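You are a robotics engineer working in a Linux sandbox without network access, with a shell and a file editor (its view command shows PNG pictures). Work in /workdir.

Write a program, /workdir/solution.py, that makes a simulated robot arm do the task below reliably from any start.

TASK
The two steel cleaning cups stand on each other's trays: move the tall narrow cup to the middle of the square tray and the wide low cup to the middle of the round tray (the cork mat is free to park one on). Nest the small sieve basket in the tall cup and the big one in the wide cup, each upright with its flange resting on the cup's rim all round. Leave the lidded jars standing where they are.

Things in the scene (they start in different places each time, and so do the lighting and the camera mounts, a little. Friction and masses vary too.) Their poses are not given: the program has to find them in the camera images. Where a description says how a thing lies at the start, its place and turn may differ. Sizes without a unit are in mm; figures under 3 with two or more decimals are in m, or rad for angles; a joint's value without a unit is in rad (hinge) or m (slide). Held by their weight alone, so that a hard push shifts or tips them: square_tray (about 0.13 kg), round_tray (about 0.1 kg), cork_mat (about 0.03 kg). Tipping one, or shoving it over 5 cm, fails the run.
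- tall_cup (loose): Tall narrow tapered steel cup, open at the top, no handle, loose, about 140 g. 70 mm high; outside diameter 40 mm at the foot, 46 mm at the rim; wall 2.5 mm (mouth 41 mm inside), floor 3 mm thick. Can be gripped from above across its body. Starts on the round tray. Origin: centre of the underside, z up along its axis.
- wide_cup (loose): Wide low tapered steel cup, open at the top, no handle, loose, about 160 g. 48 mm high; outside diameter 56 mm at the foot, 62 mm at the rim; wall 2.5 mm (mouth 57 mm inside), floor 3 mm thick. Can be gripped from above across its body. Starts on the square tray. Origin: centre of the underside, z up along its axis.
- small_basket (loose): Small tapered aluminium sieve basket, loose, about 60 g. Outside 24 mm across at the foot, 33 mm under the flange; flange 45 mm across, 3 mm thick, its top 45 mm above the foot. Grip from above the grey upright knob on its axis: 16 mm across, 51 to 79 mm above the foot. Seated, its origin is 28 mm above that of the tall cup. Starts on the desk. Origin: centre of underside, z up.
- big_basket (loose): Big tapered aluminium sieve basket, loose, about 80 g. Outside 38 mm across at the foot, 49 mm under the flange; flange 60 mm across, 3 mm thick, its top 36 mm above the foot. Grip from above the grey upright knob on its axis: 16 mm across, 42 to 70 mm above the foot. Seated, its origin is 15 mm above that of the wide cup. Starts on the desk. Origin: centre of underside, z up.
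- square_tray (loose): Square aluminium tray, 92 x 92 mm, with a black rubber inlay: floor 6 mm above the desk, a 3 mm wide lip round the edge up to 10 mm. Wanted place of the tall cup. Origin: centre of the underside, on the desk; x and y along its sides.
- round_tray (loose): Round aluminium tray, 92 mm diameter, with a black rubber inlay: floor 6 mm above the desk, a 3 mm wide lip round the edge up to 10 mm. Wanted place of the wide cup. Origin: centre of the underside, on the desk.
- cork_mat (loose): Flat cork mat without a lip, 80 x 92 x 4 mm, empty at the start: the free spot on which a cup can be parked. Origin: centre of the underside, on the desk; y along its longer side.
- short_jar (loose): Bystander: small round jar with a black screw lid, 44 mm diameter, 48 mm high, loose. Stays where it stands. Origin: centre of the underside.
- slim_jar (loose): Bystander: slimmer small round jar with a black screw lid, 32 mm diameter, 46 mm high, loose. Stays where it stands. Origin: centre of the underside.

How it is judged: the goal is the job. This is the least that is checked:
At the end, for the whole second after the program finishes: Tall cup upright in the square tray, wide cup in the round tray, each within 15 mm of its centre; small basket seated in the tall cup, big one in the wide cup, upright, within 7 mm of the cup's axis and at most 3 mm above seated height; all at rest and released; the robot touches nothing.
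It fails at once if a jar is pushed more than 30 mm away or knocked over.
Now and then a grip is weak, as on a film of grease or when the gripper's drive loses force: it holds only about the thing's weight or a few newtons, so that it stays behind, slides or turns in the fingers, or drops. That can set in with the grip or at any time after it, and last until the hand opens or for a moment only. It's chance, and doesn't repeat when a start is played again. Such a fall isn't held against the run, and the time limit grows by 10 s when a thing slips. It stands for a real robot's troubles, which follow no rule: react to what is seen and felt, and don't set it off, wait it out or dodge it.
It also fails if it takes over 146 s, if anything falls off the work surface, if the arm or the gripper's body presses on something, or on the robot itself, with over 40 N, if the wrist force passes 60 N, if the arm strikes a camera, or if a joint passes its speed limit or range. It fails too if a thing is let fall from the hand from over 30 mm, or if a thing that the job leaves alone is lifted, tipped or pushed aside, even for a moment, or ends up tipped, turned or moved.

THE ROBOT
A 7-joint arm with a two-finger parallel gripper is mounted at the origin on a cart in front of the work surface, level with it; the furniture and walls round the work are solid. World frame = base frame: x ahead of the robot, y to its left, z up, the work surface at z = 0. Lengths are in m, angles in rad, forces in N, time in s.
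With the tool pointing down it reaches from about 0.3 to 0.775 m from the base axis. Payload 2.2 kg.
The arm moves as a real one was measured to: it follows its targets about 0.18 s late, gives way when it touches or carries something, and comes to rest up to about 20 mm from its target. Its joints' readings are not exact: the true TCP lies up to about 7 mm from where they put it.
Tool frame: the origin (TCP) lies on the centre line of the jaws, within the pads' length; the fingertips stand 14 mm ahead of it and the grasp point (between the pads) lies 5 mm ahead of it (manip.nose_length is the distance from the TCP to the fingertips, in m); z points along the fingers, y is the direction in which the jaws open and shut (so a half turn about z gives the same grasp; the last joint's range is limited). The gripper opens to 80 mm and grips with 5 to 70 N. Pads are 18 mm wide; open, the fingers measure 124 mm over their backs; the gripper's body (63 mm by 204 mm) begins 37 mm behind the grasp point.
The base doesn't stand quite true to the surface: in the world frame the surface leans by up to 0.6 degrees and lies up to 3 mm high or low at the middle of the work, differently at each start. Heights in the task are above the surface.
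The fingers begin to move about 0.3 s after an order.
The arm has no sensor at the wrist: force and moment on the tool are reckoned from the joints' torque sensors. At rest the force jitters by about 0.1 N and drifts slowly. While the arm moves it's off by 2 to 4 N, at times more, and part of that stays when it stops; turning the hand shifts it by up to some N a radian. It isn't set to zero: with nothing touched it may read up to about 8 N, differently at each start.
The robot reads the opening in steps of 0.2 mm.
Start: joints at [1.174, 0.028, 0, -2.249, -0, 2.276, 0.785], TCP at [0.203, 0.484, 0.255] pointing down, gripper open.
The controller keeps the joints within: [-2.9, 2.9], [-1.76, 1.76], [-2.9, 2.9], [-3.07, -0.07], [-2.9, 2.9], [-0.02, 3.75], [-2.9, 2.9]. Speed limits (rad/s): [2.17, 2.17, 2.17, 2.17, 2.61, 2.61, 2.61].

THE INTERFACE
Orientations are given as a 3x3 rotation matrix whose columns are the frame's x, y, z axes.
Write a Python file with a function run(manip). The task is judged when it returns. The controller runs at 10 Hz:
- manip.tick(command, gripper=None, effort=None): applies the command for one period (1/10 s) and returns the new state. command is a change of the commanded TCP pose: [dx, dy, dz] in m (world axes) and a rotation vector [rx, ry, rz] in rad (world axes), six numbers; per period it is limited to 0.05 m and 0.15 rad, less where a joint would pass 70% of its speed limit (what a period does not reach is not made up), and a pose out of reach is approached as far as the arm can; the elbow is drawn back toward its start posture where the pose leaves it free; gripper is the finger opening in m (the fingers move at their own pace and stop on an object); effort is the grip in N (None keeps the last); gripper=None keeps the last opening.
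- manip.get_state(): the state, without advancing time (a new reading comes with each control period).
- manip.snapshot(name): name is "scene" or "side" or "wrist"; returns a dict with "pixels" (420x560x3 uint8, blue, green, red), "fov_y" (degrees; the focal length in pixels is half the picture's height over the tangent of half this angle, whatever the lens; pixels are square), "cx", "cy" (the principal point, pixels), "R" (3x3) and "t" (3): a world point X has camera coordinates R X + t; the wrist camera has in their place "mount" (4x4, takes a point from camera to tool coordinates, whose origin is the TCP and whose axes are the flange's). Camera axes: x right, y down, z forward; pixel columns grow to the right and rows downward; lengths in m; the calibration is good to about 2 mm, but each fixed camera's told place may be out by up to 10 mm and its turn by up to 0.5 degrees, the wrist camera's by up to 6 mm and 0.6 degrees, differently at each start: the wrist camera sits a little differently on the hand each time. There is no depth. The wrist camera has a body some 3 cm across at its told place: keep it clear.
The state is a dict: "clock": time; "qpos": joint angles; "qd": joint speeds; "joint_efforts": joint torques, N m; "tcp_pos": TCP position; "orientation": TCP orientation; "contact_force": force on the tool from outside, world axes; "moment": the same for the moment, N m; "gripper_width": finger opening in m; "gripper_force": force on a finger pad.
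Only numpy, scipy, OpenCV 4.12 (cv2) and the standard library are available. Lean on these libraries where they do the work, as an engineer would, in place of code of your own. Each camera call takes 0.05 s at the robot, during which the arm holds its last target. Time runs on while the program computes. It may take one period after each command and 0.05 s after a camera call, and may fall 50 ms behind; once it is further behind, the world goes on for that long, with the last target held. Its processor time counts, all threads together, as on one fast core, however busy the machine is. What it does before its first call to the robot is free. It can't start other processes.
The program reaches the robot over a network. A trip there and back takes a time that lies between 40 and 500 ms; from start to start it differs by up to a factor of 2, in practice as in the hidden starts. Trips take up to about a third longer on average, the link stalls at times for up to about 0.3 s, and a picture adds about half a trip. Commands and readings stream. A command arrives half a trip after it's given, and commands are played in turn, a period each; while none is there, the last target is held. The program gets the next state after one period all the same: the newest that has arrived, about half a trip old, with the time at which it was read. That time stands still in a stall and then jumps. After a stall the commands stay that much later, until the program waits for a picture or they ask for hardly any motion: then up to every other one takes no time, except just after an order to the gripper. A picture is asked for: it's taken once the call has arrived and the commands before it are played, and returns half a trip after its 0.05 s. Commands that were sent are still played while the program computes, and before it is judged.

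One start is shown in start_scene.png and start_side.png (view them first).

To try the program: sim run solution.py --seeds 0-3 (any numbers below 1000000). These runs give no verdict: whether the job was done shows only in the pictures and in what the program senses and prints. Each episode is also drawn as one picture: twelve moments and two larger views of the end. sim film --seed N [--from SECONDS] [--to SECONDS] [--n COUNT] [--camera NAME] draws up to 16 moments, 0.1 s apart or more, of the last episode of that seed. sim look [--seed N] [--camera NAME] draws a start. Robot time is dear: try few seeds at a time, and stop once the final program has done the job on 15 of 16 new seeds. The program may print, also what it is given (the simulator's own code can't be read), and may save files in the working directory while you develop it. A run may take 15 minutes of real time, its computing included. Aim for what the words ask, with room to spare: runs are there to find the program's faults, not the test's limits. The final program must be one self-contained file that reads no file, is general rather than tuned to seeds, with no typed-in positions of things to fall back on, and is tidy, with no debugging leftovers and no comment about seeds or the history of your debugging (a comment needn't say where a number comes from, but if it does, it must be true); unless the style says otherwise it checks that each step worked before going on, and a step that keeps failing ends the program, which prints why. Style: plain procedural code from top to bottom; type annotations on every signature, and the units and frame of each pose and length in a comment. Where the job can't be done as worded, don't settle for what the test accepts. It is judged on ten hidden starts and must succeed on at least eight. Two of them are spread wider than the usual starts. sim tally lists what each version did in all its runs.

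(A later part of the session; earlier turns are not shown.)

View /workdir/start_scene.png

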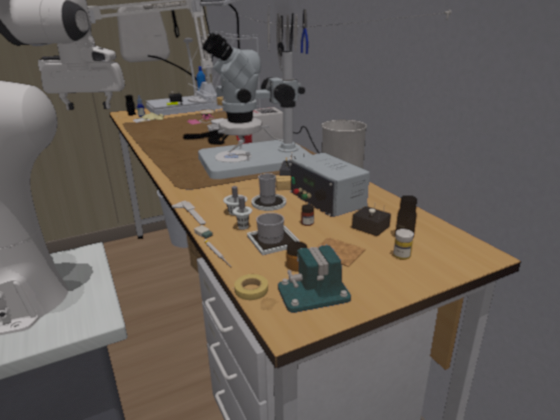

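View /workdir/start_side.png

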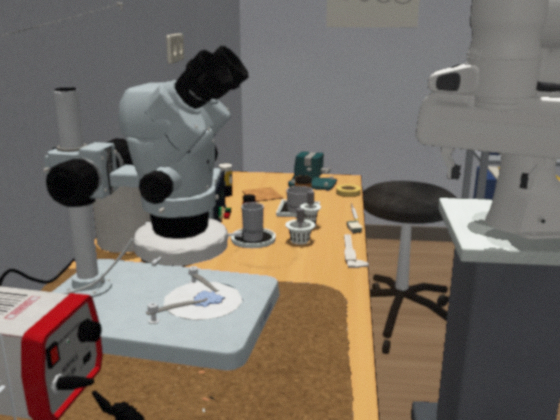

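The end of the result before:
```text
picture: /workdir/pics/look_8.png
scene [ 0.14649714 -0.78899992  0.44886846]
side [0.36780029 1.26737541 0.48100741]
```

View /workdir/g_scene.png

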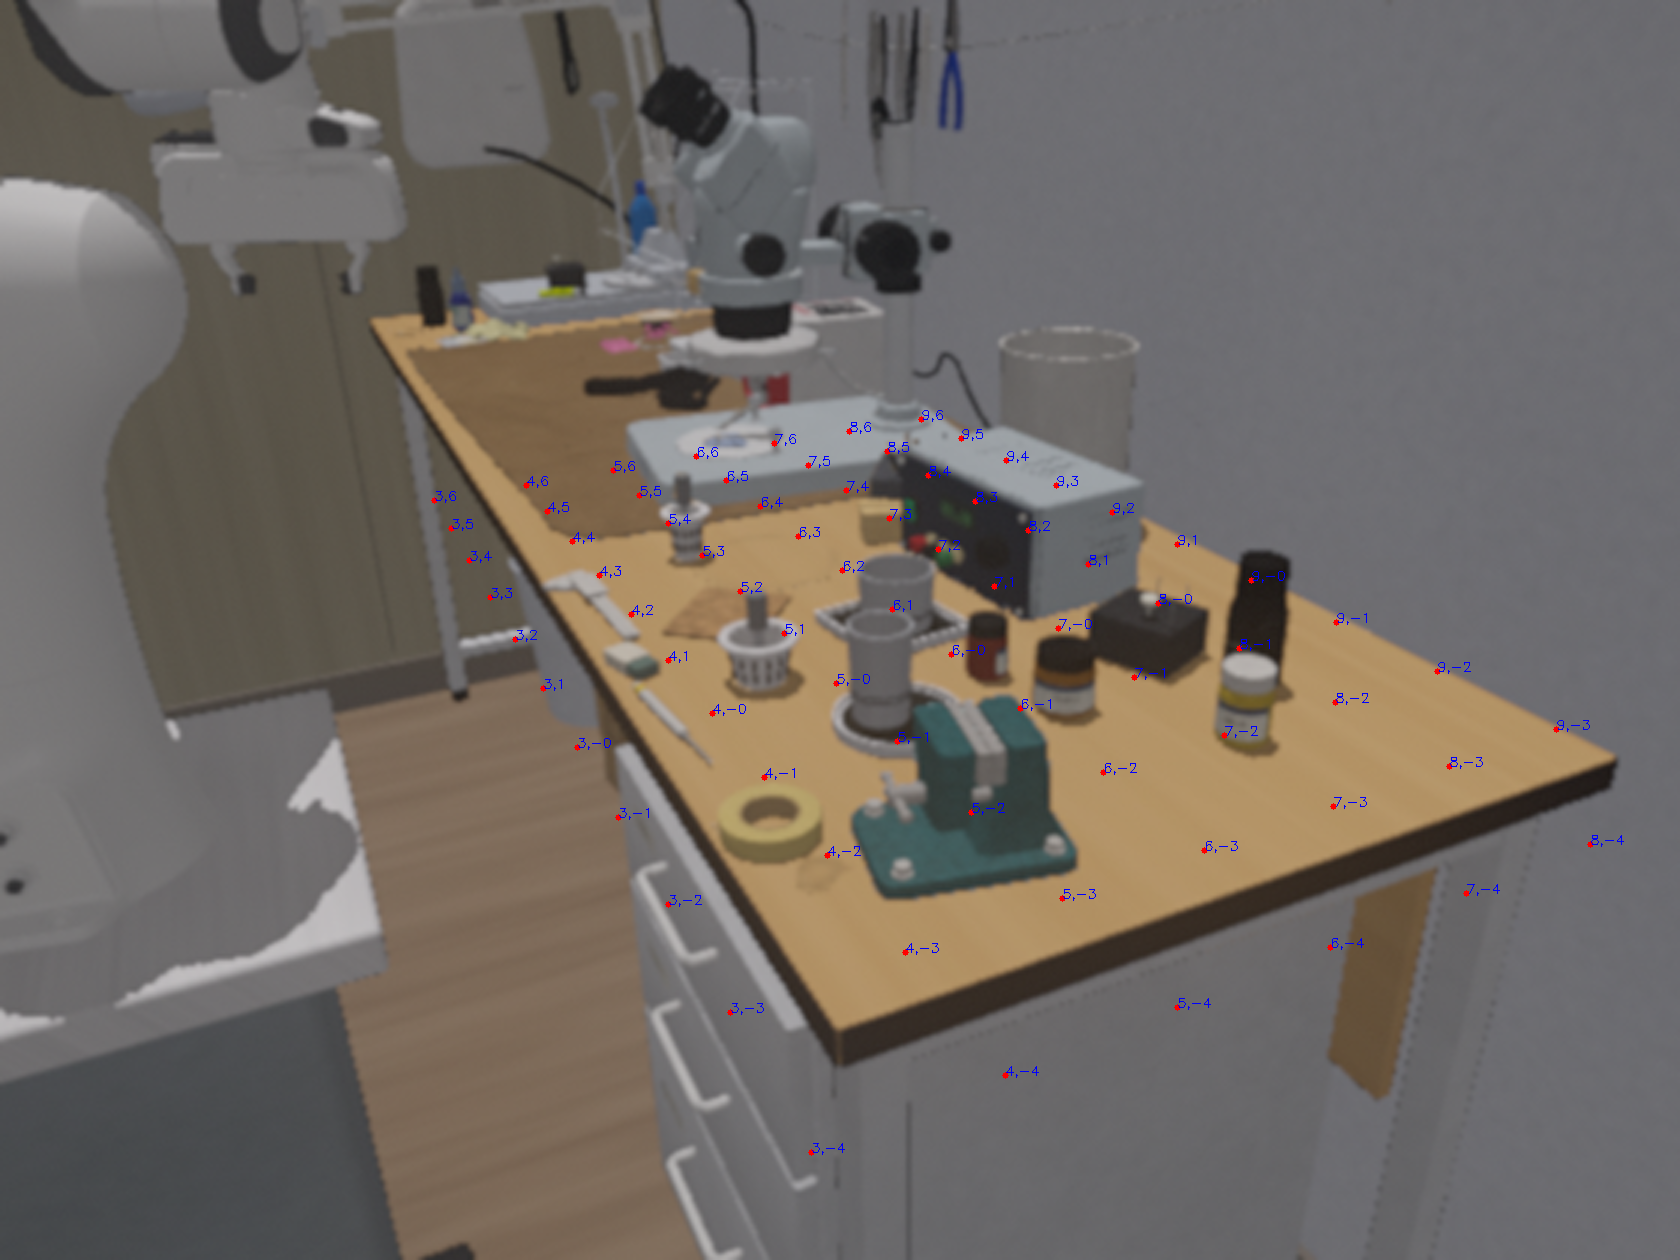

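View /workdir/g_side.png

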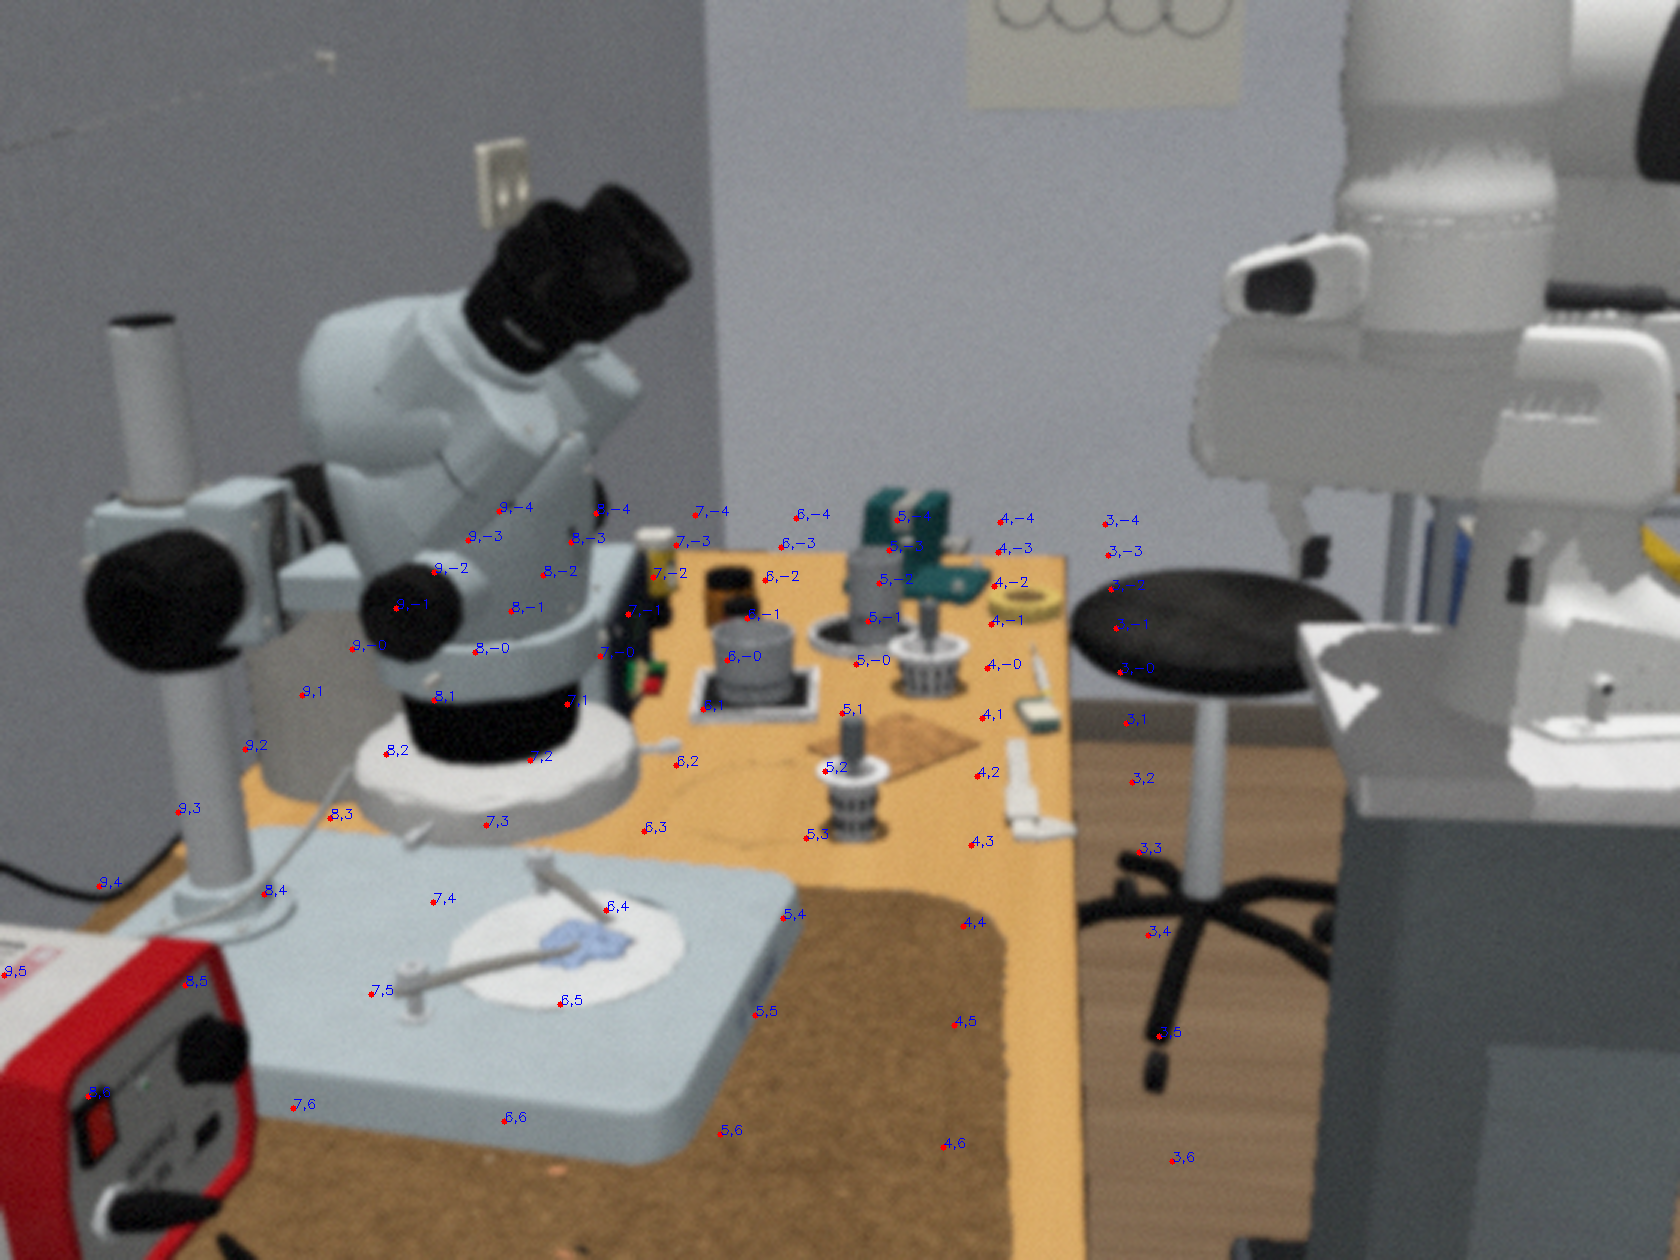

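```bash
cd /workdir; mkdir -p data; cat > dev/p1.py <<'E'
import numpy as np, pickle, time, os
from scipy.spatial.transform import Rotation as Ro
def ori(yaw,tilt=0):
    return (Ro.from_euler('z',yaw)*Ro.from_euler('x',np.pi)*Ro.from_euler('y',tilt)).as_matrix()
def run(manip):
    s=manip.get_state(); cp=s['tcp_pos'].copy(); cR=s['orientation'].copy(); log=[]; pics=[]
    def tick(d,g=None,e=None):
        nonlocal cp,cR,s
        s=manip.tick(d,g,e); cp=cp+d[:3]; cR=Ro.from_rotvec(d[3:]).as_matrix()@cR
        log.append((cp.copy(),cR.copy(),s))
    def hold(n,g=None):
        for _ in range(n): tick(np.zeros(6),g)
    def go(p,R,v=.25,w=.8):
        dp=np.array(p)-cp; dr=Ro.from_matrix(R@cR.T).as_rotvec()
        n=int(np.ceil(max(np.linalg.norm(dp)/v,np.linalg.norm(dr)/w,.2)*15))
        u=np.linspace(0,1,n+1); u=np.diff(3*u*u-2*u**3)
        for k in u: tick(np.r_[dp,dr]*k)
    def snap(tag):
        t0=s['clock']; d=manip.snapshot('wrist'); s2=manip.get_state(); pics.append((tag,d,s,s2))
        print(tag,round(t0,2),round(s2['clock'],2),np.round((s2['tcp_pos']-cp)*1000,1),np.round(np.degrees(Ro.from_matrix(s2['orientation']@cR.T).as_rotvec()),2),np.round(s2['contact_force'],1))
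    go([.36,.3,.28],ori(.5,.2))
    for p,R in [([.46,.22,.27],ori(0,.3)),([.46,.08,.27],ori(0,.3)),([.46,-.06,.27],ori(0,.3)),([.54,-.06,.17],ori(0)),([.54,.08,.17],ori(0)),([.54,.22,.17],ori(0)),([.52,.15,.15],ori(1.2)),([.52,.05,.15],ori(-1.2))]:
        go(p,R); hold(8); snap('v')
    go([.52,.08,.15],ori(0)); hold(8); snap('c')
    if not os.path.exists('data/dyn'):
        open('data/dyn','w')
        for ax in range(3):
            for sg in (1,-1):
                for k in range(12):
                    d=np.zeros(6); d[ax]=sg*.001; tick(d); hold(1)
                hold(5)
        for g in (.06,.04,.016,0):
            hold(12,g); snap(f'g{g}')
    pickle.dump((log,pics),open(f'data/r{len(os.listdir("data"))}.pkl','wb'))
E
sim run dev/p1.py --seeds 0; ls data
```

```text
seed 0: ran (49.23 s)
  peaks (forces smoothed over 0.04 s; joint_speed as a share of its limit): {'wrist_N': 1.31, 'joint_speed': 0.44}
  printed:
    v 3.27 3.45 [-6.4 -1.8 -1.5] [-0.23  0.71  0.8 ] [ 6.3 -1.  -4.1]
    v 5.15 5.31 [ 4.   2.  -3.2] [-0.81  0.68 -0.84] [ 4.9 -1.4 -3.8]
    v 7.01 7.17 [ 3.2  1.  -2.1] [-0.41  0.83 -0.76] [ 5.   0.4 -3.4]
    v 8.77 8.92 [-1.7  1.9 -5.1] [-0.68 -0.65 -0.75] [ 5.  -1.2 -4.1]
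    v 10.62 10.84 [-2.8  3.4 -4. ] [ 0.8  -0.68  0.77] [ 6.6 -0.1 -4.4]
    v 12.54 12.7 [-4.7  0.8 -1.4] [ 0.89 -0.52  0.68] [ 6.8 -0.5 -5.7]
    v 15.8 15.97 [ 3.7  4.7 -5.2] [ 0.47  1.03 -1.21] [ 1.3  3.  -4.8]
    v 21.27 21.43 [ 4.1  0.7 -5.8] [-0.72  1.08  1.02] [ 4.5 -5.6 -5.1]
    c 24.52 24.93 [ 1.3  3.8 -5.4] [ 0.18  0.78 -1.31] [ 6.4 -1.7 -6.4]
    g0.06 43.52 43.73 [0.8 3.6 0.9] [-0.28  0.12 -0.72] [ 6.6  0.4 -5.5]
    g0.04 44.92 45.12 [0.8 3.6 0.9] [-0.28  0.12 -0.72] [ 6.5  0.3 -5.5]
    g0.016 46.33 46.52 [0.8 3.6 0.9] [-0.28  0.12 -0.72] [ 6.6  0.3 -5.6]
    g0 47.73 47.89 [0.8 3.6 0.9] [-0.28  0.12 -0.72] [ 6.7  0.2 -5.5]
seed 0 drawn, picture: /workdir/pics/film_2_0.png
1 run
dyn
r1.pkl
```

```bash
cd /workdir; cat > dev/v1.py <<'E'
import pickle,cv2,numpy as np
log,pics=pickle.load(open('data/r1.pkl','rb'))
ims=[p[1]['pixels'] for p in pics[:9]+pics[-3:]]
cv2.imwrite('m.png',np.vstack([np.hstack(ims[i:i+3]) for i in (0,3,6,9)]))
for i,(cp,cR,s) in enumerate(log):
    if i<70 or (235<i<420 and i%2==0): print(i,round(s['clock'],2),np.round(cp*1000,1),np.round(s['tcp_pos']*1000,2),np.round(s['contact_force'],1))
print([ (round(s['clock'],2),s['gripper_width'],round(s['gripper_force'],1)) for _,_,s in log[-50:]])
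E
python3 dev/v1.py; python3 -c "import matplotlib"
```

View /workdir/m.png

```text
0 0.07 [204.7 481.5 251.8] [202.74 483.83 251.42] [ 2.4  2.8 -4.6]
1 0.17 [210.4 474.9 252.8] [202.74 483.83 251.42] [ 2.5  2.7 -4.4]
2 0.27 [219.1 464.7 254.4] [203.04 483.71 251.42] [ 2.   2.6 -4.4]
3 0.37 [230.3 451.6 256.4] [206.15 482.04 251.04] [ 0.8  2.6 -4.3]
4 0.47 [243.5 436.2 258.8] [213.5  477.56 249.99] [ 0.2  2.7 -6.4]
5 0.57 [258.1 419.1 261.5] [223.45 470.07 249.55] [ 1.7  3.8 -6.4]
6 0.67 [273.5 401.1 264.3] [236.22 458.63 250.59] [ 2.   3.5 -4.9]
7 0.72 [289.2 382.7 267.1] [243.58 451.45 251.7 ] [ 2.2  4.4 -6.6]
8 0.86 [304.6 364.7 269.9] [266.25 427.28 256.27] [ 3.9  1.5 -4.4]
9 0.97 [319.2 347.7 272.6] [284.09 406.63 260.27] [ 3.6  2.9 -5.7]
10 1.07 [332.4 332.2 275. ] [300.12 387.17 263.77] [ 3.9  2.3 -4.2]
11 1.17 [343.6 319.1 277. ] [315.24 368.23 266.89] [ 3.7  2.3 -4.2]
12 1.27 [352.4 308.9 278.6] [329.07 350.58 269.63] [ 4.5  1.4 -3.2]
13 1.37 [358.  302.3 279.6] [341.17 334.92 271.98] [ 3.9  2.5 -4.7]
14 1.47 [360. 300. 280.] [351.06 321.92 273.91] [ 5.4  1.6 -4. ]
15 1.57 [362.8 297.8 279.7] [358.27 312.25 275.35] [ 3.8  1.5 -4.4]
16 1.67 [370.4 291.7 279. ] [362.35 306.44 276.19] [ 5.8  2.7 -5.2]
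17 1.76 [381.6 282.7 277.8] [364.49 303.69 276.47] [ 5.3  2.6 -5.7]
18 1.87 [395.2 271.8 276.5] [368.33 300.05 276.56] [ 4.8  2.8 -5. ]
19 1.97 [410. 260. 275.] [375.33 293.17 276.96] [ 5.5  3.2 -4.8]
20 2.07 [424.8 248.2 273.5] [385.64 282.51 277.8 ] [ 4.1  1.  -5.9]
21 2.17 [438.4 237.3 272.2] [398.14 269.43 278.29] [ 5.2  1.8 -4.7]
22 2.27 [449.6 228.3 271. ] [410.95 255.45 277.05] [ 3.5  0.5 -3.1]
23 2.37 [457.2 222.2 270.3] [422.82 242.03 274.36] [ 5.  -1.2 -5.8]
24 2.46 [460. 220. 270.] [432.93 231.56 272.03] [ 5.7 -0.1 -4.1]
25 2.57 [460. 220. 270.] [443.31 222.48 270.12] [ 7.  -1.  -3.5]
26 2.67 [460. 220. 270.] [449.91 217.82 268.93] [ 6.6 -0.7 -4. ]
27 2.77 [460. 220. 270.] [452.98 216.59 268.2 ] [ 6.1 -0.9 -4.5]
28 2.87 [460. 220. 270.] [453.66 217.29 268.05] [ 5.3 -1.4 -4.1]
29 2.97 [460. 220. 270.] [453.47 218.22 268.24] [ 6.1 -0.8 -3.7]
30 3.07 [460. 220. 270.] [453.32 218.65 268.35] [ 6.6 -0.8 -4.3]
31 3.17 [460. 220. 270.] [453.34 218.6  268.4 ] [ 6.6 -0.9 -4.6]
32 3.27 [460. 220. 270.] [453.45 218.4  268.44] [ 6.7 -0.9 -4. ]
33 3.55 [460.  215.2 270. ] [453.58 218.16 268.55] [ 6.2 -0.8 -3.9]
34 3.65 [460.  202.3 270. ] [453.63 218.05 268.56] [ 5.9 -0.5 -4. ]
35 3.75 [460.  183.7 270. ] [454.45 216.34 268.56] [ 5.5  0.4 -5. ]
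36 3.85 [460.  161.6 270. ] [457.05 210.7  268.51] [ 5.  -0.7 -3. ]
37 3.95 [460.  138.4 270. ] [461.21 199.19 267.35] [ 4.5  0.7 -3.5]
38 4.04 [460.  116.3 270. ] [465.15 182.13 265.5 ] [ 5.4  1.3 -3.7]
39 4.14 [460.   97.7 270. ] [468.34 158.32 264.19] [ 6.2 -0.3 -3.6]
40 4.24 [460.   84.8 270. ] [469.8  133.07 264.19] [ 6.9 -2.2 -3.2]
41 4.35 [460.  80. 270.] [469.5  108.66 265.06] [ 4.8 -2.6 -6.1]
42 4.45 [460.  80. 270.] [468.17  91.97 265.99] [ 6.2 -2.1 -4.7]
43 4.55 [460.  80. 270.] [466.57  82.79 266.69] [ 5.9 -2.  -2.9]
44 4.65 [460.  80. 270.] [465.29  80.33 266.94] [ 5.1 -1.4 -3.3]
45 4.75 [460.  80. 270.] [464.65  80.79 266.71] [ 5.3 -1.3 -3.2]
46 4.85 [460.  80. 270.] [464.27  81.7  266.54] [ 5.3 -1.4 -3.7]
47 4.95 [460.  80. 270.] [464.1   82.19 266.57] [ 5.2 -0.9 -3.9]
48 5.05 [460.  80. 270.] [464.06  82.23 266.66] [ 5.  -1.1 -3.8]
49 5.15 [460.  80. 270.] [464.05  82.12 266.74] [ 4.8 -1.3 -3.9]
50 5.41 [460.   75.2 270. ] [463.97  82.03 266.86] [ 4.9 -1.2 -3.7]
51 5.51 [460.   62.3 270. ] [463.96  81.83 266.84] [ 5.  -1.1 -3.8]
52 5.61 [460.   43.7 270. ] [464.17  79.52 266.57] [ 4.6 -0.  -3.5]
53 5.71 [460.   21.6 270. ] [464.75  72.38 265.99] [ 6.2 -0.9 -4.1]
54 5.81 [460.   -1.6 270. ] [465.64  58.15 265.5 ] [ 5.2  1.9 -4.6]
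55 5.9 [460.  -23.7 270. ] [466.43  39.16 265.4 ] [ 5.5 -1.5 -3.4]
56 6.01 [460.  -42.3 270. ] [466.78  12.72 265.71] [ 6.   0.7 -4.6]
57 6.11 [460.  -55.2 270. ] [466.38 -11.76 266.19] [ 5.5  0.  -4.6]
58 6.2 [460. -60. 270.] [465.53 -31.6  266.5 ] [ 7.2 -1.9 -3.6]
59 6.3 [460. -60. 270.] [464.22 -48.2  266.4 ] [ 5.5 -1.1 -4. ]
60 6.41 [460. -60. 270.] [463.13 -58.2  266.21] [ 6.3 -1.8 -3.5]
61 6.51 [460. -60. 270.] [462.83 -60.67 266.23] [ 5.6 -0.9 -3. ]
62 6.61 [460. -60. 270.] [462.89 -60.31 266.31] [ 5.8 -0.4 -3.3]
63 6.71 [460. -60. 270.] [463.03 -59.42 266.57] [ 5.8  0.2 -3.4]
64 6.81 [460. -60. 270.] [463.13 -58.91 266.89] [ 5.3 -0.1 -3.6]
65 6.91 [460. -60. 270.] [463.18 -58.84 267.21] [ 5.1  0.4 -3.5]
66 7.01 [460. -60. 270.] [463.21 -58.94 267.51] [ 5.1 -0.  -3.6]
67 7.27 [463.4 -60.  265.7] [463.26 -59.03 268.11] [ 5.   0.5 -3.7]
68 7.37 [472.5 -60.  254.4] [463.26 -58.94 268.15] [ 5.2  0.4 -3.8]
69 7.47 [485.3 -60.  238.4] [463.25 -58.36 267.75] [ 5.8 -0.4 -3.5]
236 25.43 [523.  80. 150.] [521.4   83.83 144.67] [ 6.5 -1.8 -6.6]
238 25.62 [524.  80. 150.] [521.46  83.84 144.7 ] [ 6.5 -1.9 -6.2]
240 25.82 [525.  80. 150.] [521.53  83.7  144.72] [ 6.3 -1.8 -6.1]
242 26.02 [526.  80. 150.] [521.67  83.16 144.73] [ 6.4 -1.5 -5.4]
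244 26.23 [527.  80. 150.] [521.82  82.64 144.76] [ 6.4 -1.8 -5.4]
246 26.43 [528.  80. 150.] [522.28  82.22 145.07] [ 5.8 -2.3 -5.7]
248 26.62 [529.  80. 150.] [523.08  82.02 145.66] [ 5.5 -2.7 -6. ]
250 26.82 [530.  80. 150.] [523.84  82.   146.24] [ 5.5 -2.9 -5.8]
252 26.92 [531.  80. 150.] [524.16  81.98 146.49] [ 5.3 -2.9 -6.1]
254 27.23 [532.  80. 150.] [525.03  81.86 147.14] [ 5.6 -2.1 -6.2]
256 27.43 [532.  80. 150.] [525.45  81.83 147.47] [ 6.2 -2.  -6. ]
258 27.62 [532.  80. 150.] [526.23  81.74 148.06] [ 5.7 -1.7 -5.7]
260 27.82 [532.  80. 150.] [526.54  81.69 148.3 ] [ 5.3 -1.8 -5.9]
262 28.02 [531.  80. 150.] [526.54  81.67 148.29] [ 5.3 -1.7 -5.9]
264 28.22 [530.  80. 150.] [526.54  81.72 148.3 ] [ 5.1 -1.6 -5.9]
266 28.42 [529.  80. 150.] [526.52  81.84 148.29] [ 5.2 -1.5 -5.6]
268 28.42 [528.  80. 150.] [526.52  81.84 148.29] [ 5.2 -1.5 -5.6]
270 28.82 [527.  80. 150.] [526.49  82.02 148.28] [ 5.5 -1.4 -5.9]
272 29.02 [526.  80. 150.] [526.47  82.1  148.28] [ 5.7 -1.4 -5.7]
274 29.23 [525.  80. 150.] [526.43  82.35 148.28] [ 5.4 -2.  -5.9]
276 29.43 [524.  80. 150.] [526.41  82.47 148.27] [ 5.7 -1.7 -5.9]
278 29.62 [523.  80. 150.] [526.4   82.57 148.27] [ 5.5 -1.8 -6. ]
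280 29.82 [522.  80. 150.] [526.03  82.64 147.99] [ 5.8 -1.2 -5.7]
282 30.02 [521.  80. 150.] [525.3   82.66 147.42] [ 5.8 -1.  -5.4]
284 30.15 [520.  80. 150.] [524.8   82.67 147.03] [ 5.9 -1.2 -5.1]
286 30.43 [520.  80. 150.] [523.82  82.69 146.26] [ 6.7 -1.  -5.4]
288 30.62 [520.  80. 150.] [523.67  82.68 146.14] [ 6.7 -1.2 -5.2]
290 30.82 [520.  81. 150.] [523.68  82.65 146.14] [ 6.7 -1.1 -5.1]
292 31.02 [520.  82. 150.] [523.66  82.74 146.14] [ 7.  -1.3 -5.2]
294 31.23 [520.  83. 150.] [523.53  83.61 146.14] [ 7.2 -1.4 -5.1]
296 31.43 [520.  84. 150.] [523.37  84.57 146.15] [ 7.2 -1.5 -5.5]
298 31.62 [520.  85. 150.] [523.24  85.42 146.15] [ 6.5 -1.4 -4.9]
300 31.82 [520.  86. 150.] [523.1   86.25 146.14] [ 6.8 -1.4 -4.7]
302 32.02 [520.  87. 150.] [522.95  87.16 146.15] [ 7.2 -1.2 -4.8]
304 32.23 [520.  88. 150.] [522.79  88.11 146.14] [ 6.7 -1.3 -4.7]
306 32.42 [520.  89. 150.] [522.63  89.04 146.15] [ 6.9 -1.  -4.9]
308 32.62 [520.  90. 150.] [522.49  89.89 146.14] [ 6.3 -1.8 -5. ]
310 32.83 [520.  91. 150.] [522.33  90.77 146.14] [ 5.9 -1.7 -4.2]
312 33.02 [520.  92. 150.] [522.18  91.64 146.15] [ 5.4 -1.3 -4. ]
314 33.23 [520.  92. 150.] [522.02  92.52 146.14] [ 5.6 -1.4 -3.8]
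316 33.42 [520.  92. 150.] [521.9   93.24 146.15] [ 6.  -1.  -3.7]
318 33.62 [520.  92. 150.] [521.89  93.27 146.14] [ 5.8 -0.8 -4. ]
320 33.83 [520.  91. 150.] [521.91  93.2  146.14] [ 6.  -0.9 -3.9]
322 34.02 [520.  90. 150.] [522.01  92.61 146.14] [ 5.6 -1.3 -4.1]
324 34.23 [520.  89. 150.] [522.16  91.73 146.14] [ 5.7 -1.1 -4.2]
326 34.42 [520.  88. 150.] [522.29  90.98 146.13] [ 6.2 -1.4 -4.2]
328 34.62 [520.  87. 150.] [522.43  90.17 146.13] [ 6.2 -1.  -3.8]
330 34.83 [520.  86. 150.] [522.57  89.4  146.13] [ 6.2 -1.1 -3.5]
332 35.02 [520.  85. 150.] [522.7   88.64 146.13] [ 6.4 -0.7 -4.2]
334 35.23 [520.  84. 150.] [522.82  87.88 146.13] [ 6.3 -0.8 -4.6]
336 35.42 [520.  83. 150.] [522.94  87.14 146.12] [ 6.2 -1.5 -4.7]
338 35.62 [520.  82. 150.] [523.07  86.39 146.13] [ 6.1 -1.5 -4.6]
340 35.83 [520.  81. 150.] [523.19  85.66 146.12] [ 5.1 -1.5 -4.6]
342 36.02 [520.  80. 150.] [523.31  84.93 146.12] [ 5.3 -1.9 -3.4]
344 36.23 [520.  80. 150.] [523.42  84.21 146.12] [ 6.3 -1.2 -3.7]
346 36.42 [520.  80. 150.] [523.45  84.03 146.12] [ 5.8 -1.2 -4.1]
348 36.62 [520.  80. 151.] [523.45  84.03 146.12] [ 5.8 -1.1 -4.1]
350 36.83 [520.  80. 152.] [523.45  84.02 146.12] [ 6.  -1.  -3.9]
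352 37.02 [520.  80. 153.] [523.45  84.03 146.12] [ 5.9 -1.  -4. ]
354 37.22 [520.  80. 154.] [523.51  84.03 146.27] [ 5.9 -1.5 -3.8]
356 37.42 [520.  80. 155.] [523.83  84.09 147.21] [ 6.4 -2.  -3.8]
358 37.62 [520.  80. 156.] [524.18  84.14 148.24] [ 6.2 -2.6 -4.3]
360 37.83 [520.  80. 157.] [524.51  84.19 149.17] [ 5.9 -2.2 -4.1]
362 38.02 [520.  80. 158.] [524.81  84.24 150.07] [ 5.4 -1.9 -4. ]
364 38.23 [520.  80. 159.] [525.13  84.29 151.  ] [ 6.  -2.8 -4.4]
366 38.42 [520.  80. 160.] [525.43  84.34 151.88] [ 6.7 -2.5 -4.3]
368 38.62 [520.  80. 161.] [525.75  84.38 152.85] [ 6.5 -2.4 -5.1]
370 38.83 [520.  80. 162.] [526.05  84.44 153.77] [ 6.7 -1.8 -5.3]
372 39.02 [520.  80. 162.] [526.36  84.48 154.69] [ 6.9 -1.4 -5.1]
374 39.23 [520.  80. 162.] [526.53  84.51 155.47] [ 6.1 -0.5 -5.1]
376 39.42 [520.  80. 162.] [526.54  84.51 155.56] [ 6.3 -0.6 -5. ]
378 39.62 [520.  80. 161.] [526.53  84.51 155.55] [ 6.5 -0.6 -5.1]
380 39.83 [520.  80. 160.] [526.32  84.48 155.38] [ 6.6 -0.5 -4.9]
382 40.02 [520.  80. 159.] [525.83  84.39 154.97] [ 6.6 -0.3 -5.2]
384 40.23 [520.  80. 158.] [525.32  84.31 154.55] [ 6.5 -0.4 -5.4]
386 40.42 [520.  80. 157.] [524.82  84.24 154.14] [ 6.4 -0.1 -5. ]
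388 40.62 [520.  80. 156.] [524.33  84.15 153.74] [ 6.7  0.5 -5. ]
390 40.83 [520.  80. 155.] [523.84  84.08 153.34] [ 6.3  0.7 -5. ]
392 41.02 [520.  80. 154.] [523.35  84.   152.93] [ 5.7  0.7 -4.4]
394 41.23 [520.  80. 153.] [522.86  83.92 152.54] [ 6.5  0.6 -4.8]
396 41.42 [520.  80. 152.] [522.38  83.84 152.14] [ 6.7  0.7 -4.8]
398 41.62 [520.  80. 151.] [521.9   83.76 151.75] [ 6.4  1.  -5.1]
400 41.83 [520.  80. 150.] [521.42  83.69 151.36] [ 6.2  0.9 -5. ]
402 42.02 [520.  80. 150.] [520.94  83.61 150.97] [ 6.4  0.6 -5.3]
404 42.23 [520.  80. 150.] [520.8   83.59 150.86] [ 6.6  0.5 -5.6]
406 42.42 [520.  80. 150.] [520.8   83.59 150.86] [ 6.4  0.4 -5.4]
408 42.62 [520.  80. 150.] [520.8   83.59 150.86] [ 6.5  0.2 -5.5]
410 42.83 [520.  80. 150.] [520.8   83.59 150.86] [ 6.8  0.4 -5.4]
412 43.02 [520.  80. 150.] [520.8   83.59 150.86] [ 6.5  0.4 -5.5]
414 43.23 [520.  80. 150.] [520.8   83.58 150.86] [ 6.6  0.4 -5.3]
416 43.42 [520.  80. 150.] [520.8   83.59 150.86] [ 6.6  0.4 -5.6]
418 43.83 [520.  80. 150.] [520.8   83.59 150.86] [ 6.7  0.4 -5.4]
[(42.23, 0.0805, 0.0), (42.33, 0.0805, 0.0), (42.42, 0.0805, 0.0), (42.52, 0.0805, 0.0), (42.62, 0.0805, 0.0), (42.73, 0.0805, 0.0), (42.83, 0.075775, 0.0), (42.92, 0.0665, 0.0), (43.02, 0.0609, 0.0), (43.12, 0.060025, 0.0), (43.23, 0.060025, 0.0), (43.33, 0.060025, 0.0), (43.42, 0.060025, 0.0), (43.52, 0.060025, 0.0), (43.83, 0.060025, 0.0), (43.88, 0.060025, 0.0), (44.02, 0.060025, 0.0), (44.12, 0.0588, 0.0), (44.23, 0.050749999999999997, 0.0), (44.33, 0.042175, 0.0), (44.42, 0.04025, 0.0), (44.52, 0.040075, 0.0), (44.62, 0.040075, 0.0), (44.73, 0.040075, 0.0), (44.83, 0.040075, 0.0), (44.92, 0.040075, 0.0), (45.23, 0.040075, 0.0), (45.33, 0.040075, 0.0), (45.42, 0.040075, 0.0), (45.52, 0.03955, 0.0), (45.56, 0.0378, 0.0), (45.73, 0.022575, 0.0), (45.83, 0.0168, 0.0), (45.92, 0.0161, 0.0), (46.02, 0.0161, 0.0), (46.12, 0.015924999999999998, 0.0), (46.23, 0.015924999999999998, 0.0), (46.33, 0.015924999999999998, 0.0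), (46.63, 0.015924999999999998, 0.0), (46.73, 0.015924999999999998, 0.0), (46.83, 0.015924999999999998, 0.0), (46.93, 0.014875, 0.0), (47.03, 0.006825, 0.0), (47.13, 0.000875, 0.0), (47.23, 0.000525, 0.0), (47.33, 0.000525, 0.0), (47.43, 0.000525, 0.0), (47.53, 0.000525, 0.0), (47.63, 0.000525, 0.0), (47.73, 0.000525, 0.0)]
Traceback (most recent call last):
  File "<string>", line 1, in <module>
    import matplotlib
ModuleNotFoundError: No module named 'matplotlib'
```

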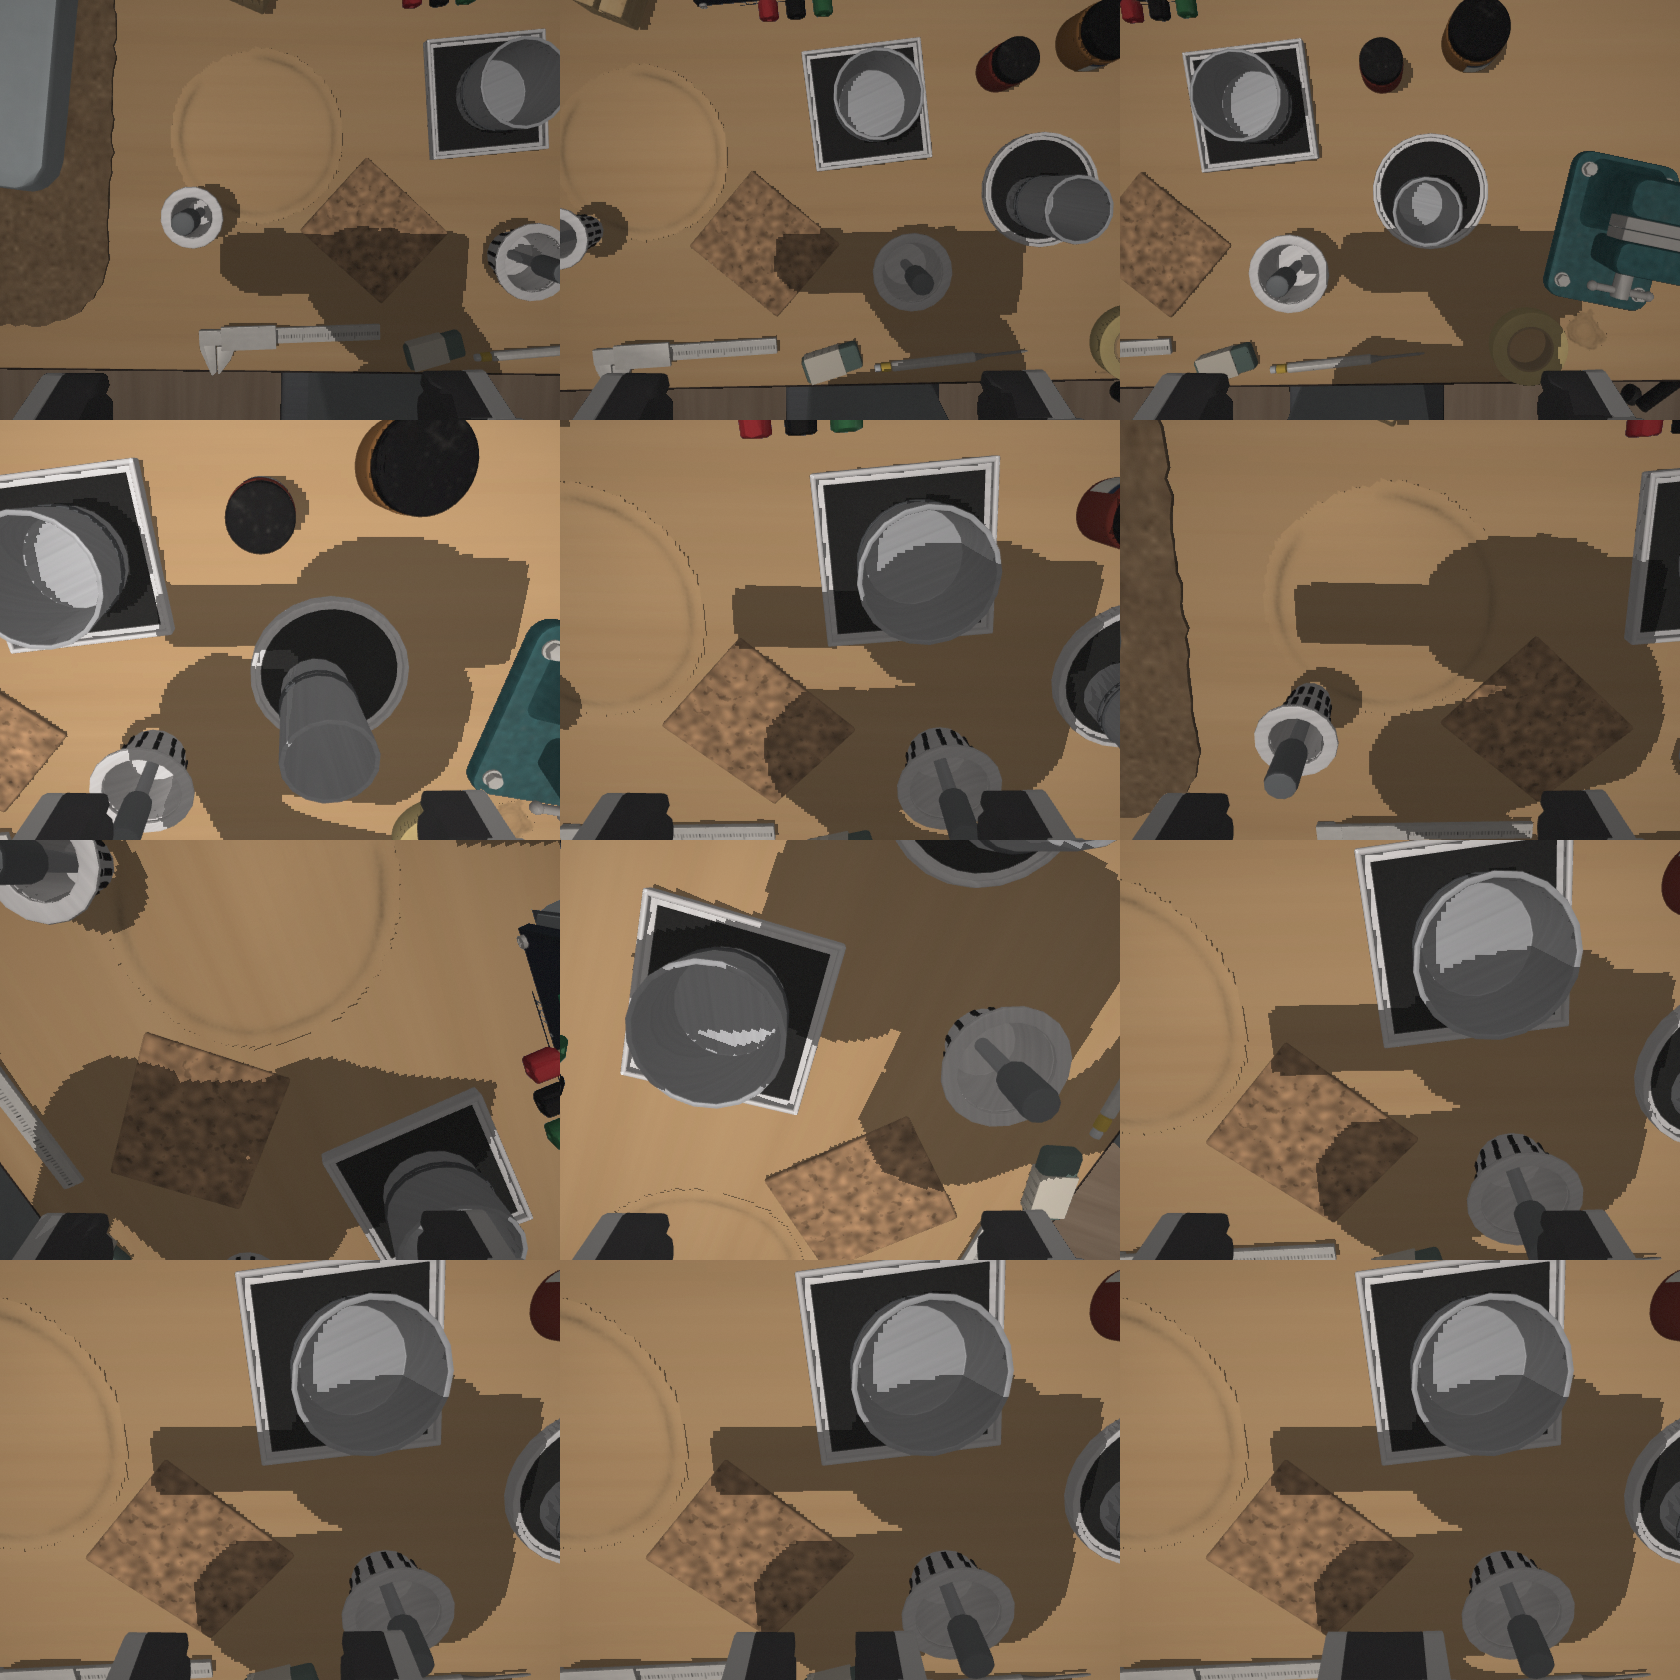

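```bash
cd /workdir; cat > dev/kin.py <<'E'
import numpy as np
DH=[(0,.333,0),(0,0,-np.pi/2),(0,.316,np.pi/2),(.0825,0,np.pi/2),(-.0825,.384,-np.pi/2),(0,0,np.pi/2),(.088,0,np.pi/2)]
def fk(q,L=.2104):
    T=np.eye(4); ax=[];o=[]
    for (a,d,al),t in zip(DH,q):
        ca,sa,c,s=np.cos(al),np.sin(al),np.cos(t),np.sin(t)
        T=T@np.array([[c,-s,0,a],[s*ca,c*ca,-sa,-d*sa],[s*sa,c*sa,ca,d*ca],[0,0,0,1]]); ax.append(T[:3,2]);o.append(T[:3,3])
    c=np.sqrt(.5); T=T@np.array([[c,c,0,0],[-c,c,0,0],[0,0,1,L],[0,0,0,1]])
    ax=np.array(ax);o=np.array(o)
    return T,np.vstack([np.cross(ax,T[:3,3]-o).T,ax.T])
E
cat > dev/a1.py <<'E'
import pickle,numpy as np,sys
sys.path.insert(0,'dev');from kin import *
from scipy.spatial.transform import Rotation as Ro
np.set_printoptions(linewidth=200,suppress=True,precision=2)
log,pics=pickle.load(open('data/r1.pkl','rb'))
for i in (0,100,180):
    s=log[i][2];T,J=fk(s['qpos']);print((s['orientation'].T@(T[:3,3]-s['tcp_pos']))*1000,Ro.from_matrix(T[:3,:3]@s['orientation'].T).as_rotvec()*1000)
q0=log[236][2]['qpos'];print(q0)
for i in range(232,410,4):
    cp,cR,s=log[i];T,J=fk(s['qpos']);e=np.r_[cp-s['tcp_pos'],Ro.from_matrix(cR@s['orientation'].T).as_rotvec()]
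    print(i,(s['qpos']-q0)*1000,e*1000,J.T@(e*[750,750,750,15,15,15])+np.array([40,30,50,25,35,25,10])*(np.linalg.pinv(J)@e))
for tag,d,s,s2 in pics: print(s2['qpos'])
E
python3 dev/a1.py
```

```text
[-0.   0.   4.8] [0. 0. 0.]
[0.  0.  4.8] [-0. -0.  0.]
[0.  0.  4.8] [0. 0. 0.]
[ 0.11  0.24  0.05 -2.29 -0.01  2.52  0.97]
232 [ 0.   -0.    0.    0.    0.   -0.43  0.64] [ -0.31  -3.82   5.36  -3.16 -13.61  22.78] [-1.32 -2.74 -1.29  1.07 -0.74  0.57 -0.56]
236 [0. 0. 0. 0. 0. 0. 0.] [  1.6   -3.83   5.33  -3.24 -13.19  22.14] [-1.46 -2.86 -1.45  1.91 -0.75  0.79 -0.55]
240 [-0.   -0.01 -0.27  0.   -0.    0.54 -0.96] [  3.47  -3.7    5.28  -3.28 -12.64  21.45] [-1.54 -2.96 -1.54  2.73 -0.75  1.   -0.54]
244 [-0.   -0.   -2.23  0.04 -0.    1.02 -2.88] [  5.18  -2.64   5.24  -2.92 -12.07  21.44] [-1.2  -3.07 -1.17  3.56 -0.71  1.21 -0.53]
248 [ 1.16 -0.01 -4.76  2.48 -0.01  1.02 -4.3 ] [ 5.92 -2.02  4.34 -2.73 -9.58 21.31] [-0.99 -2.65 -0.95  3.69 -0.66  1.19 -0.52]
252 [ 3.6  -0.   -7.43  4.73  0.01  1.01 -4.83] [ 6.84 -1.98  3.51 -2.46 -7.29 20.97] [-1.05 -2.28 -0.99  3.87 -0.62  1.19 -0.52]
256 [  6.1   -0.   -10.39   7.38   0.     1.01  -5.57] [ 6.55 -1.83  2.53 -2.19 -4.58 20.62] [-0.98 -1.74 -0.9   3.48 -0.57  1.01 -0.52]
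260 [  8.43   0.   -13.13   9.64  -0.     1.01  -6.23] [ 5.46 -1.69  1.7  -1.9  -2.27 20.32] [-0.87 -1.22 -0.76  2.78 -0.51  0.76 -0.52]
264 [ 11.33  -0.   -15.82   9.64  -0.01   1.03  -6.37] [ 3.46 -1.72  1.7  -1.26 -2.16 19.88] [-0.77 -1.08 -0.63  1.89 -0.45  0.51 -0.51]
268 [ 12.52  -0.   -16.73   9.64   0.01   1.02  -6.37] [ 1.48 -1.84  1.71 -1.05 -2.14 19.59] [-0.7  -0.93 -0.54  1.01 -0.42  0.26 -0.5 ]
272 [ 15.28   0.   -18.88   9.64  -0.     1.01  -6.36] [-0.47 -2.1   1.72 -0.53 -2.09 18.91] [-0.7  -0.8  -0.52  0.14 -0.37  0.01 -0.5 ]
276 [ 17.7   -0.   -20.51   9.63   0.     1.02  -6.37] [-2.41 -2.47  1.73 -0.14 -2.03 18.07] [-0.75 -0.65 -0.56 -0.75 -0.33 -0.24 -0.48]
280 [ 19.27  -0.01 -21.6    8.89   0.     1.02  -6.36] [-4.03 -2.64  2.01  0.24 -2.72 17.57] [-0.72 -0.68 -0.52 -1.4  -0.3  -0.4  -0.47]
284 [ 20.44  -0.   -22.34   6.34   0.     1.02  -6.36] [-4.8  -2.67  2.97  0.84 -5.22 17.08] [-0.69 -1.13 -0.48 -1.48 -0.28 -0.36 -0.46]
288 [ 21.74   0.   -23.24   3.99   0.     1.02  -6.36] [-3.67 -2.68  3.86  1.43 -7.51 16.66] [-0.78 -1.67 -0.56 -0.75 -0.27 -0.09 -0.46]
292 [ 22.69   0.   -24.03   3.99  -0.     1.02  -6.36] [-3.66 -0.74  3.86  1.62 -7.48 16.48] [ 0.07 -1.69  0.3  -0.61 -0.2  -0.05 -0.42]
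296 [ 26.18  -0.   -24.04   3.99  -0.     1.02  -6.37] [-3.37 -0.57  3.85  1.64 -7.47 12.97] [ 0.1  -1.71  0.29 -0.47 -0.15 -0.01 -0.33]
300 [ 29.4   -0.01 -24.03   3.98   0.     1.02  -6.36] [-3.1  -0.25  3.86  1.65 -7.48  9.76] [ 0.19 -1.73  0.34 -0.32 -0.09  0.03 -0.24]
304 [ 32.94   0.   -24.03   3.99  -0.     1.02  -6.36] [-2.79 -0.11  3.86  1.66 -7.47  6.22] [ 0.21 -1.76  0.32 -0.18 -0.04  0.07 -0.15]
308 [ 36.37  -0.   -24.04   3.99   0.     1.01  -6.36] [-2.49  0.11  3.86  1.68 -7.47  2.81] [ 0.25 -1.78  0.32 -0.03  0.01  0.11 -0.07]
312 [ 39.71   0.   -24.03   3.99   0.     1.02  -6.37] [-2.18  0.36  3.85  1.69 -7.46 -0.55] [ 0.31 -1.81  0.34  0.13  0.07  0.16  0.02]
316 [ 42.76  -0.01 -24.03   3.99  -0.     1.02  -6.36] [-1.9  -1.24  3.85  1.7  -7.46 -3.61] [-0.45 -1.81 -0.45  0.13  0.06  0.16  0.06]
320 [ 43.    -0.   -24.32   3.99  -0.     1.02  -6.36] [-1.91 -2.2   3.86  1.77 -7.45 -3.57] [-0.88 -1.8  -0.87  0.05  0.04  0.13  0.04]
324 [ 43.05  -0.01 -27.04   3.99  -0.     1.02  -6.37] [-2.16 -2.73  3.86  2.4  -7.35 -0.98] [-1.08 -1.78 -1.02 -0.1   0.03  0.09 -0.04]
328 [ 43.05   0.   -29.87   3.99   0.     1.02  -6.37] [-2.43 -3.17  3.87  3.06 -7.25  1.77] [-1.25 -1.76 -1.13 -0.24  0.02  0.05 -0.13]
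332 [ 43.05  -0.   -32.65   4.    -0.     1.02  -6.37] [-2.7  -3.64  3.87  3.72 -7.14  4.47] [-1.43 -1.74 -1.25 -0.39  0.01  0.01 -0.21]
336 [ 43.06  -0.   -35.36   3.99  -0.     1.02  -6.36] [-2.94 -4.14  3.88  4.36 -7.05  7.11] [-1.62 -1.72 -1.39 -0.53 -0.01 -0.03 -0.29]
340 [ 43.05  -0.01 -38.04   4.     0.     1.02  -6.37] [-3.19 -4.66  3.88  4.98 -6.94  9.71] [-1.83 -1.69 -1.54 -0.68 -0.02 -0.07 -0.38]
344 [ 43.05   0.   -40.67   3.99   0.01   1.02  -6.36] [-3.42 -4.21  3.88  5.59 -6.86 12.27] [-1.61 -1.68 -1.26 -0.74 -0.01 -0.09 -0.44]
348 [ 43.05  -0.   -40.99   3.99   0.     1.02  -6.36] [-3.45 -4.03  4.88  5.67 -6.84 12.59] [-1.53 -2.14 -1.16 -0.46 -0.   -0.08 -0.44]
352 [ 43.06  -0.01 -41.     3.99  -0.     1.02  -6.37] [-3.45 -4.03  6.88  5.67 -6.85 12.58] [-1.53 -3.07 -1.16  0.11  0.   -0.07 -0.44]
356 [ 43.06  -2.06 -41.     4.    -0.     1.02  -6.37] [-3.83 -4.09  7.79  5.34 -4.81 12.58] [-1.53 -3.41 -1.16  0.21  0.01 -0.22 -0.45]
360 [ 43.06  -5.76 -41.     3.99   0.     1.02  -6.36] [-4.51 -4.19  7.83  4.75 -1.17 12.61] [-1.53 -3.3  -1.16 -0.05  0.02 -0.49 -0.45]
364 [ 43.06  -9.2  -41.     3.99  -0.     1.01  -6.36] [-5.13 -4.29  8.    4.2   2.23 12.6 ] [-1.53 -3.27 -1.16 -0.25  0.02 -0.74 -0.45]
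368 [ 43.06 -12.67 -41.     3.99  -0.     1.01  -6.36] [-5.75 -4.38  8.15  3.64  5.65 12.62] [-1.52 -3.22 -1.16 -0.45  0.03 -1.   -0.45]
372 [ 43.05 -16.13 -41.     3.99   0.     1.01  -6.36] [-6.36 -4.48  7.31  3.08  9.06 12.63] [-1.52 -2.72 -1.16 -0.93  0.04 -1.26 -0.45]
376 [ 43.05 -17.85 -40.99   3.99   0.     0.4   -6.36] [-6.54 -4.51  6.44  2.91 10.16 12.63] [-1.52 -2.28 -1.16 -1.26  0.04 -1.34 -0.45]
380 [ 43.06 -17.86 -40.99   3.51  -0.     0.4   -6.36] [-6.32 -4.48  4.62  2.99  9.69 12.62] [-1.52 -1.46 -1.16 -1.69  0.03 -1.31 -0.45]
384 [ 43.05 -17.86 -41.     1.35  -0.     0.39  -6.37] [-5.32 -4.31  3.45  3.35  7.55 12.62] [-1.52 -1.03 -1.16 -1.6   0.03 -1.08 -0.45]
388 [ 43.05 -17.86 -41.    -0.78  -0.     0.4   -6.36] [-4.33 -4.15  2.26  3.7   5.45 12.62] [-1.51 -0.6  -1.16 -1.52  0.03 -0.86 -0.45]
392 [ 43.06 -17.86 -41.    -2.9    0.     0.39  -6.36] [-3.35 -4.    1.07  4.05  3.36 12.61] [-1.51 -0.16 -1.16 -1.44  0.02 -0.63 -0.45]
396 [ 43.05 -17.86 -41.    -4.99  -0.     0.4   -6.36] [-2.38 -3.84 -0.14  4.39  1.31 12.6 ] [-1.51  0.28 -1.17 -1.36  0.02 -0.41 -0.45]
400 [ 43.05 -17.86 -41.    -7.07   0.     0.39  -6.36] [-1.42 -3.69 -1.36  4.73 -0.75 12.6 ] [-1.5   0.72 -1.17 -1.28  0.01 -0.19 -0.45]
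404 [ 43.05 -17.86 -41.    -8.4   -0.01   0.4   -6.36] [-0.8  -3.59 -0.86  4.96 -2.06 12.59] [-1.5   0.42 -1.16 -0.86  0.01 -0.03 -0.45]
408 [ 43.05 -17.85 -40.99  -8.39   0.     0.39  -6.37] [-0.8  -3.59 -0.86  4.95 -2.06 12.58] [-1.5   0.42 -1.17 -0.86  0.01 -0.03 -0.45]
[ 0.56 -0.14 -0.1  -2.49 -0.27  2.59  1.45]
[ 0.34 -0.24 -0.17 -2.61 -0.23  2.64  1.16]
[ 0.13 -0.27 -0.27 -2.63 -0.09  2.66  0.73]
[ 0.05  0.23 -0.16 -2.26  0.04  2.5   0.67]
[ 0.17  0.23 -0.02 -2.25  0.03  2.49  0.9 ]
[ 0.34  0.31  0.05 -2.12 -0.01  2.44  1.17]
[ 0.19  0.29  0.09 -2.23 -0.02  2.5  -0.09]
[ 0.24  0.24 -0.14 -2.29  0.04  2.51  2.04]
[ 0.11  0.24  0.05 -2.29 -0.01  2.52  0.97]
[ 0.16  0.23  0.   -2.3  -0.01  2.52  0.97]
[ 0.16  0.23  0.   -2.3  -0.01  2.52  0.97]
[ 0.16  0.23  0.   -2.3  -0.01  2.52  0.97]
[ 0.16  0.23  0.   -2.3  -0.01  2.52  0.97]
```

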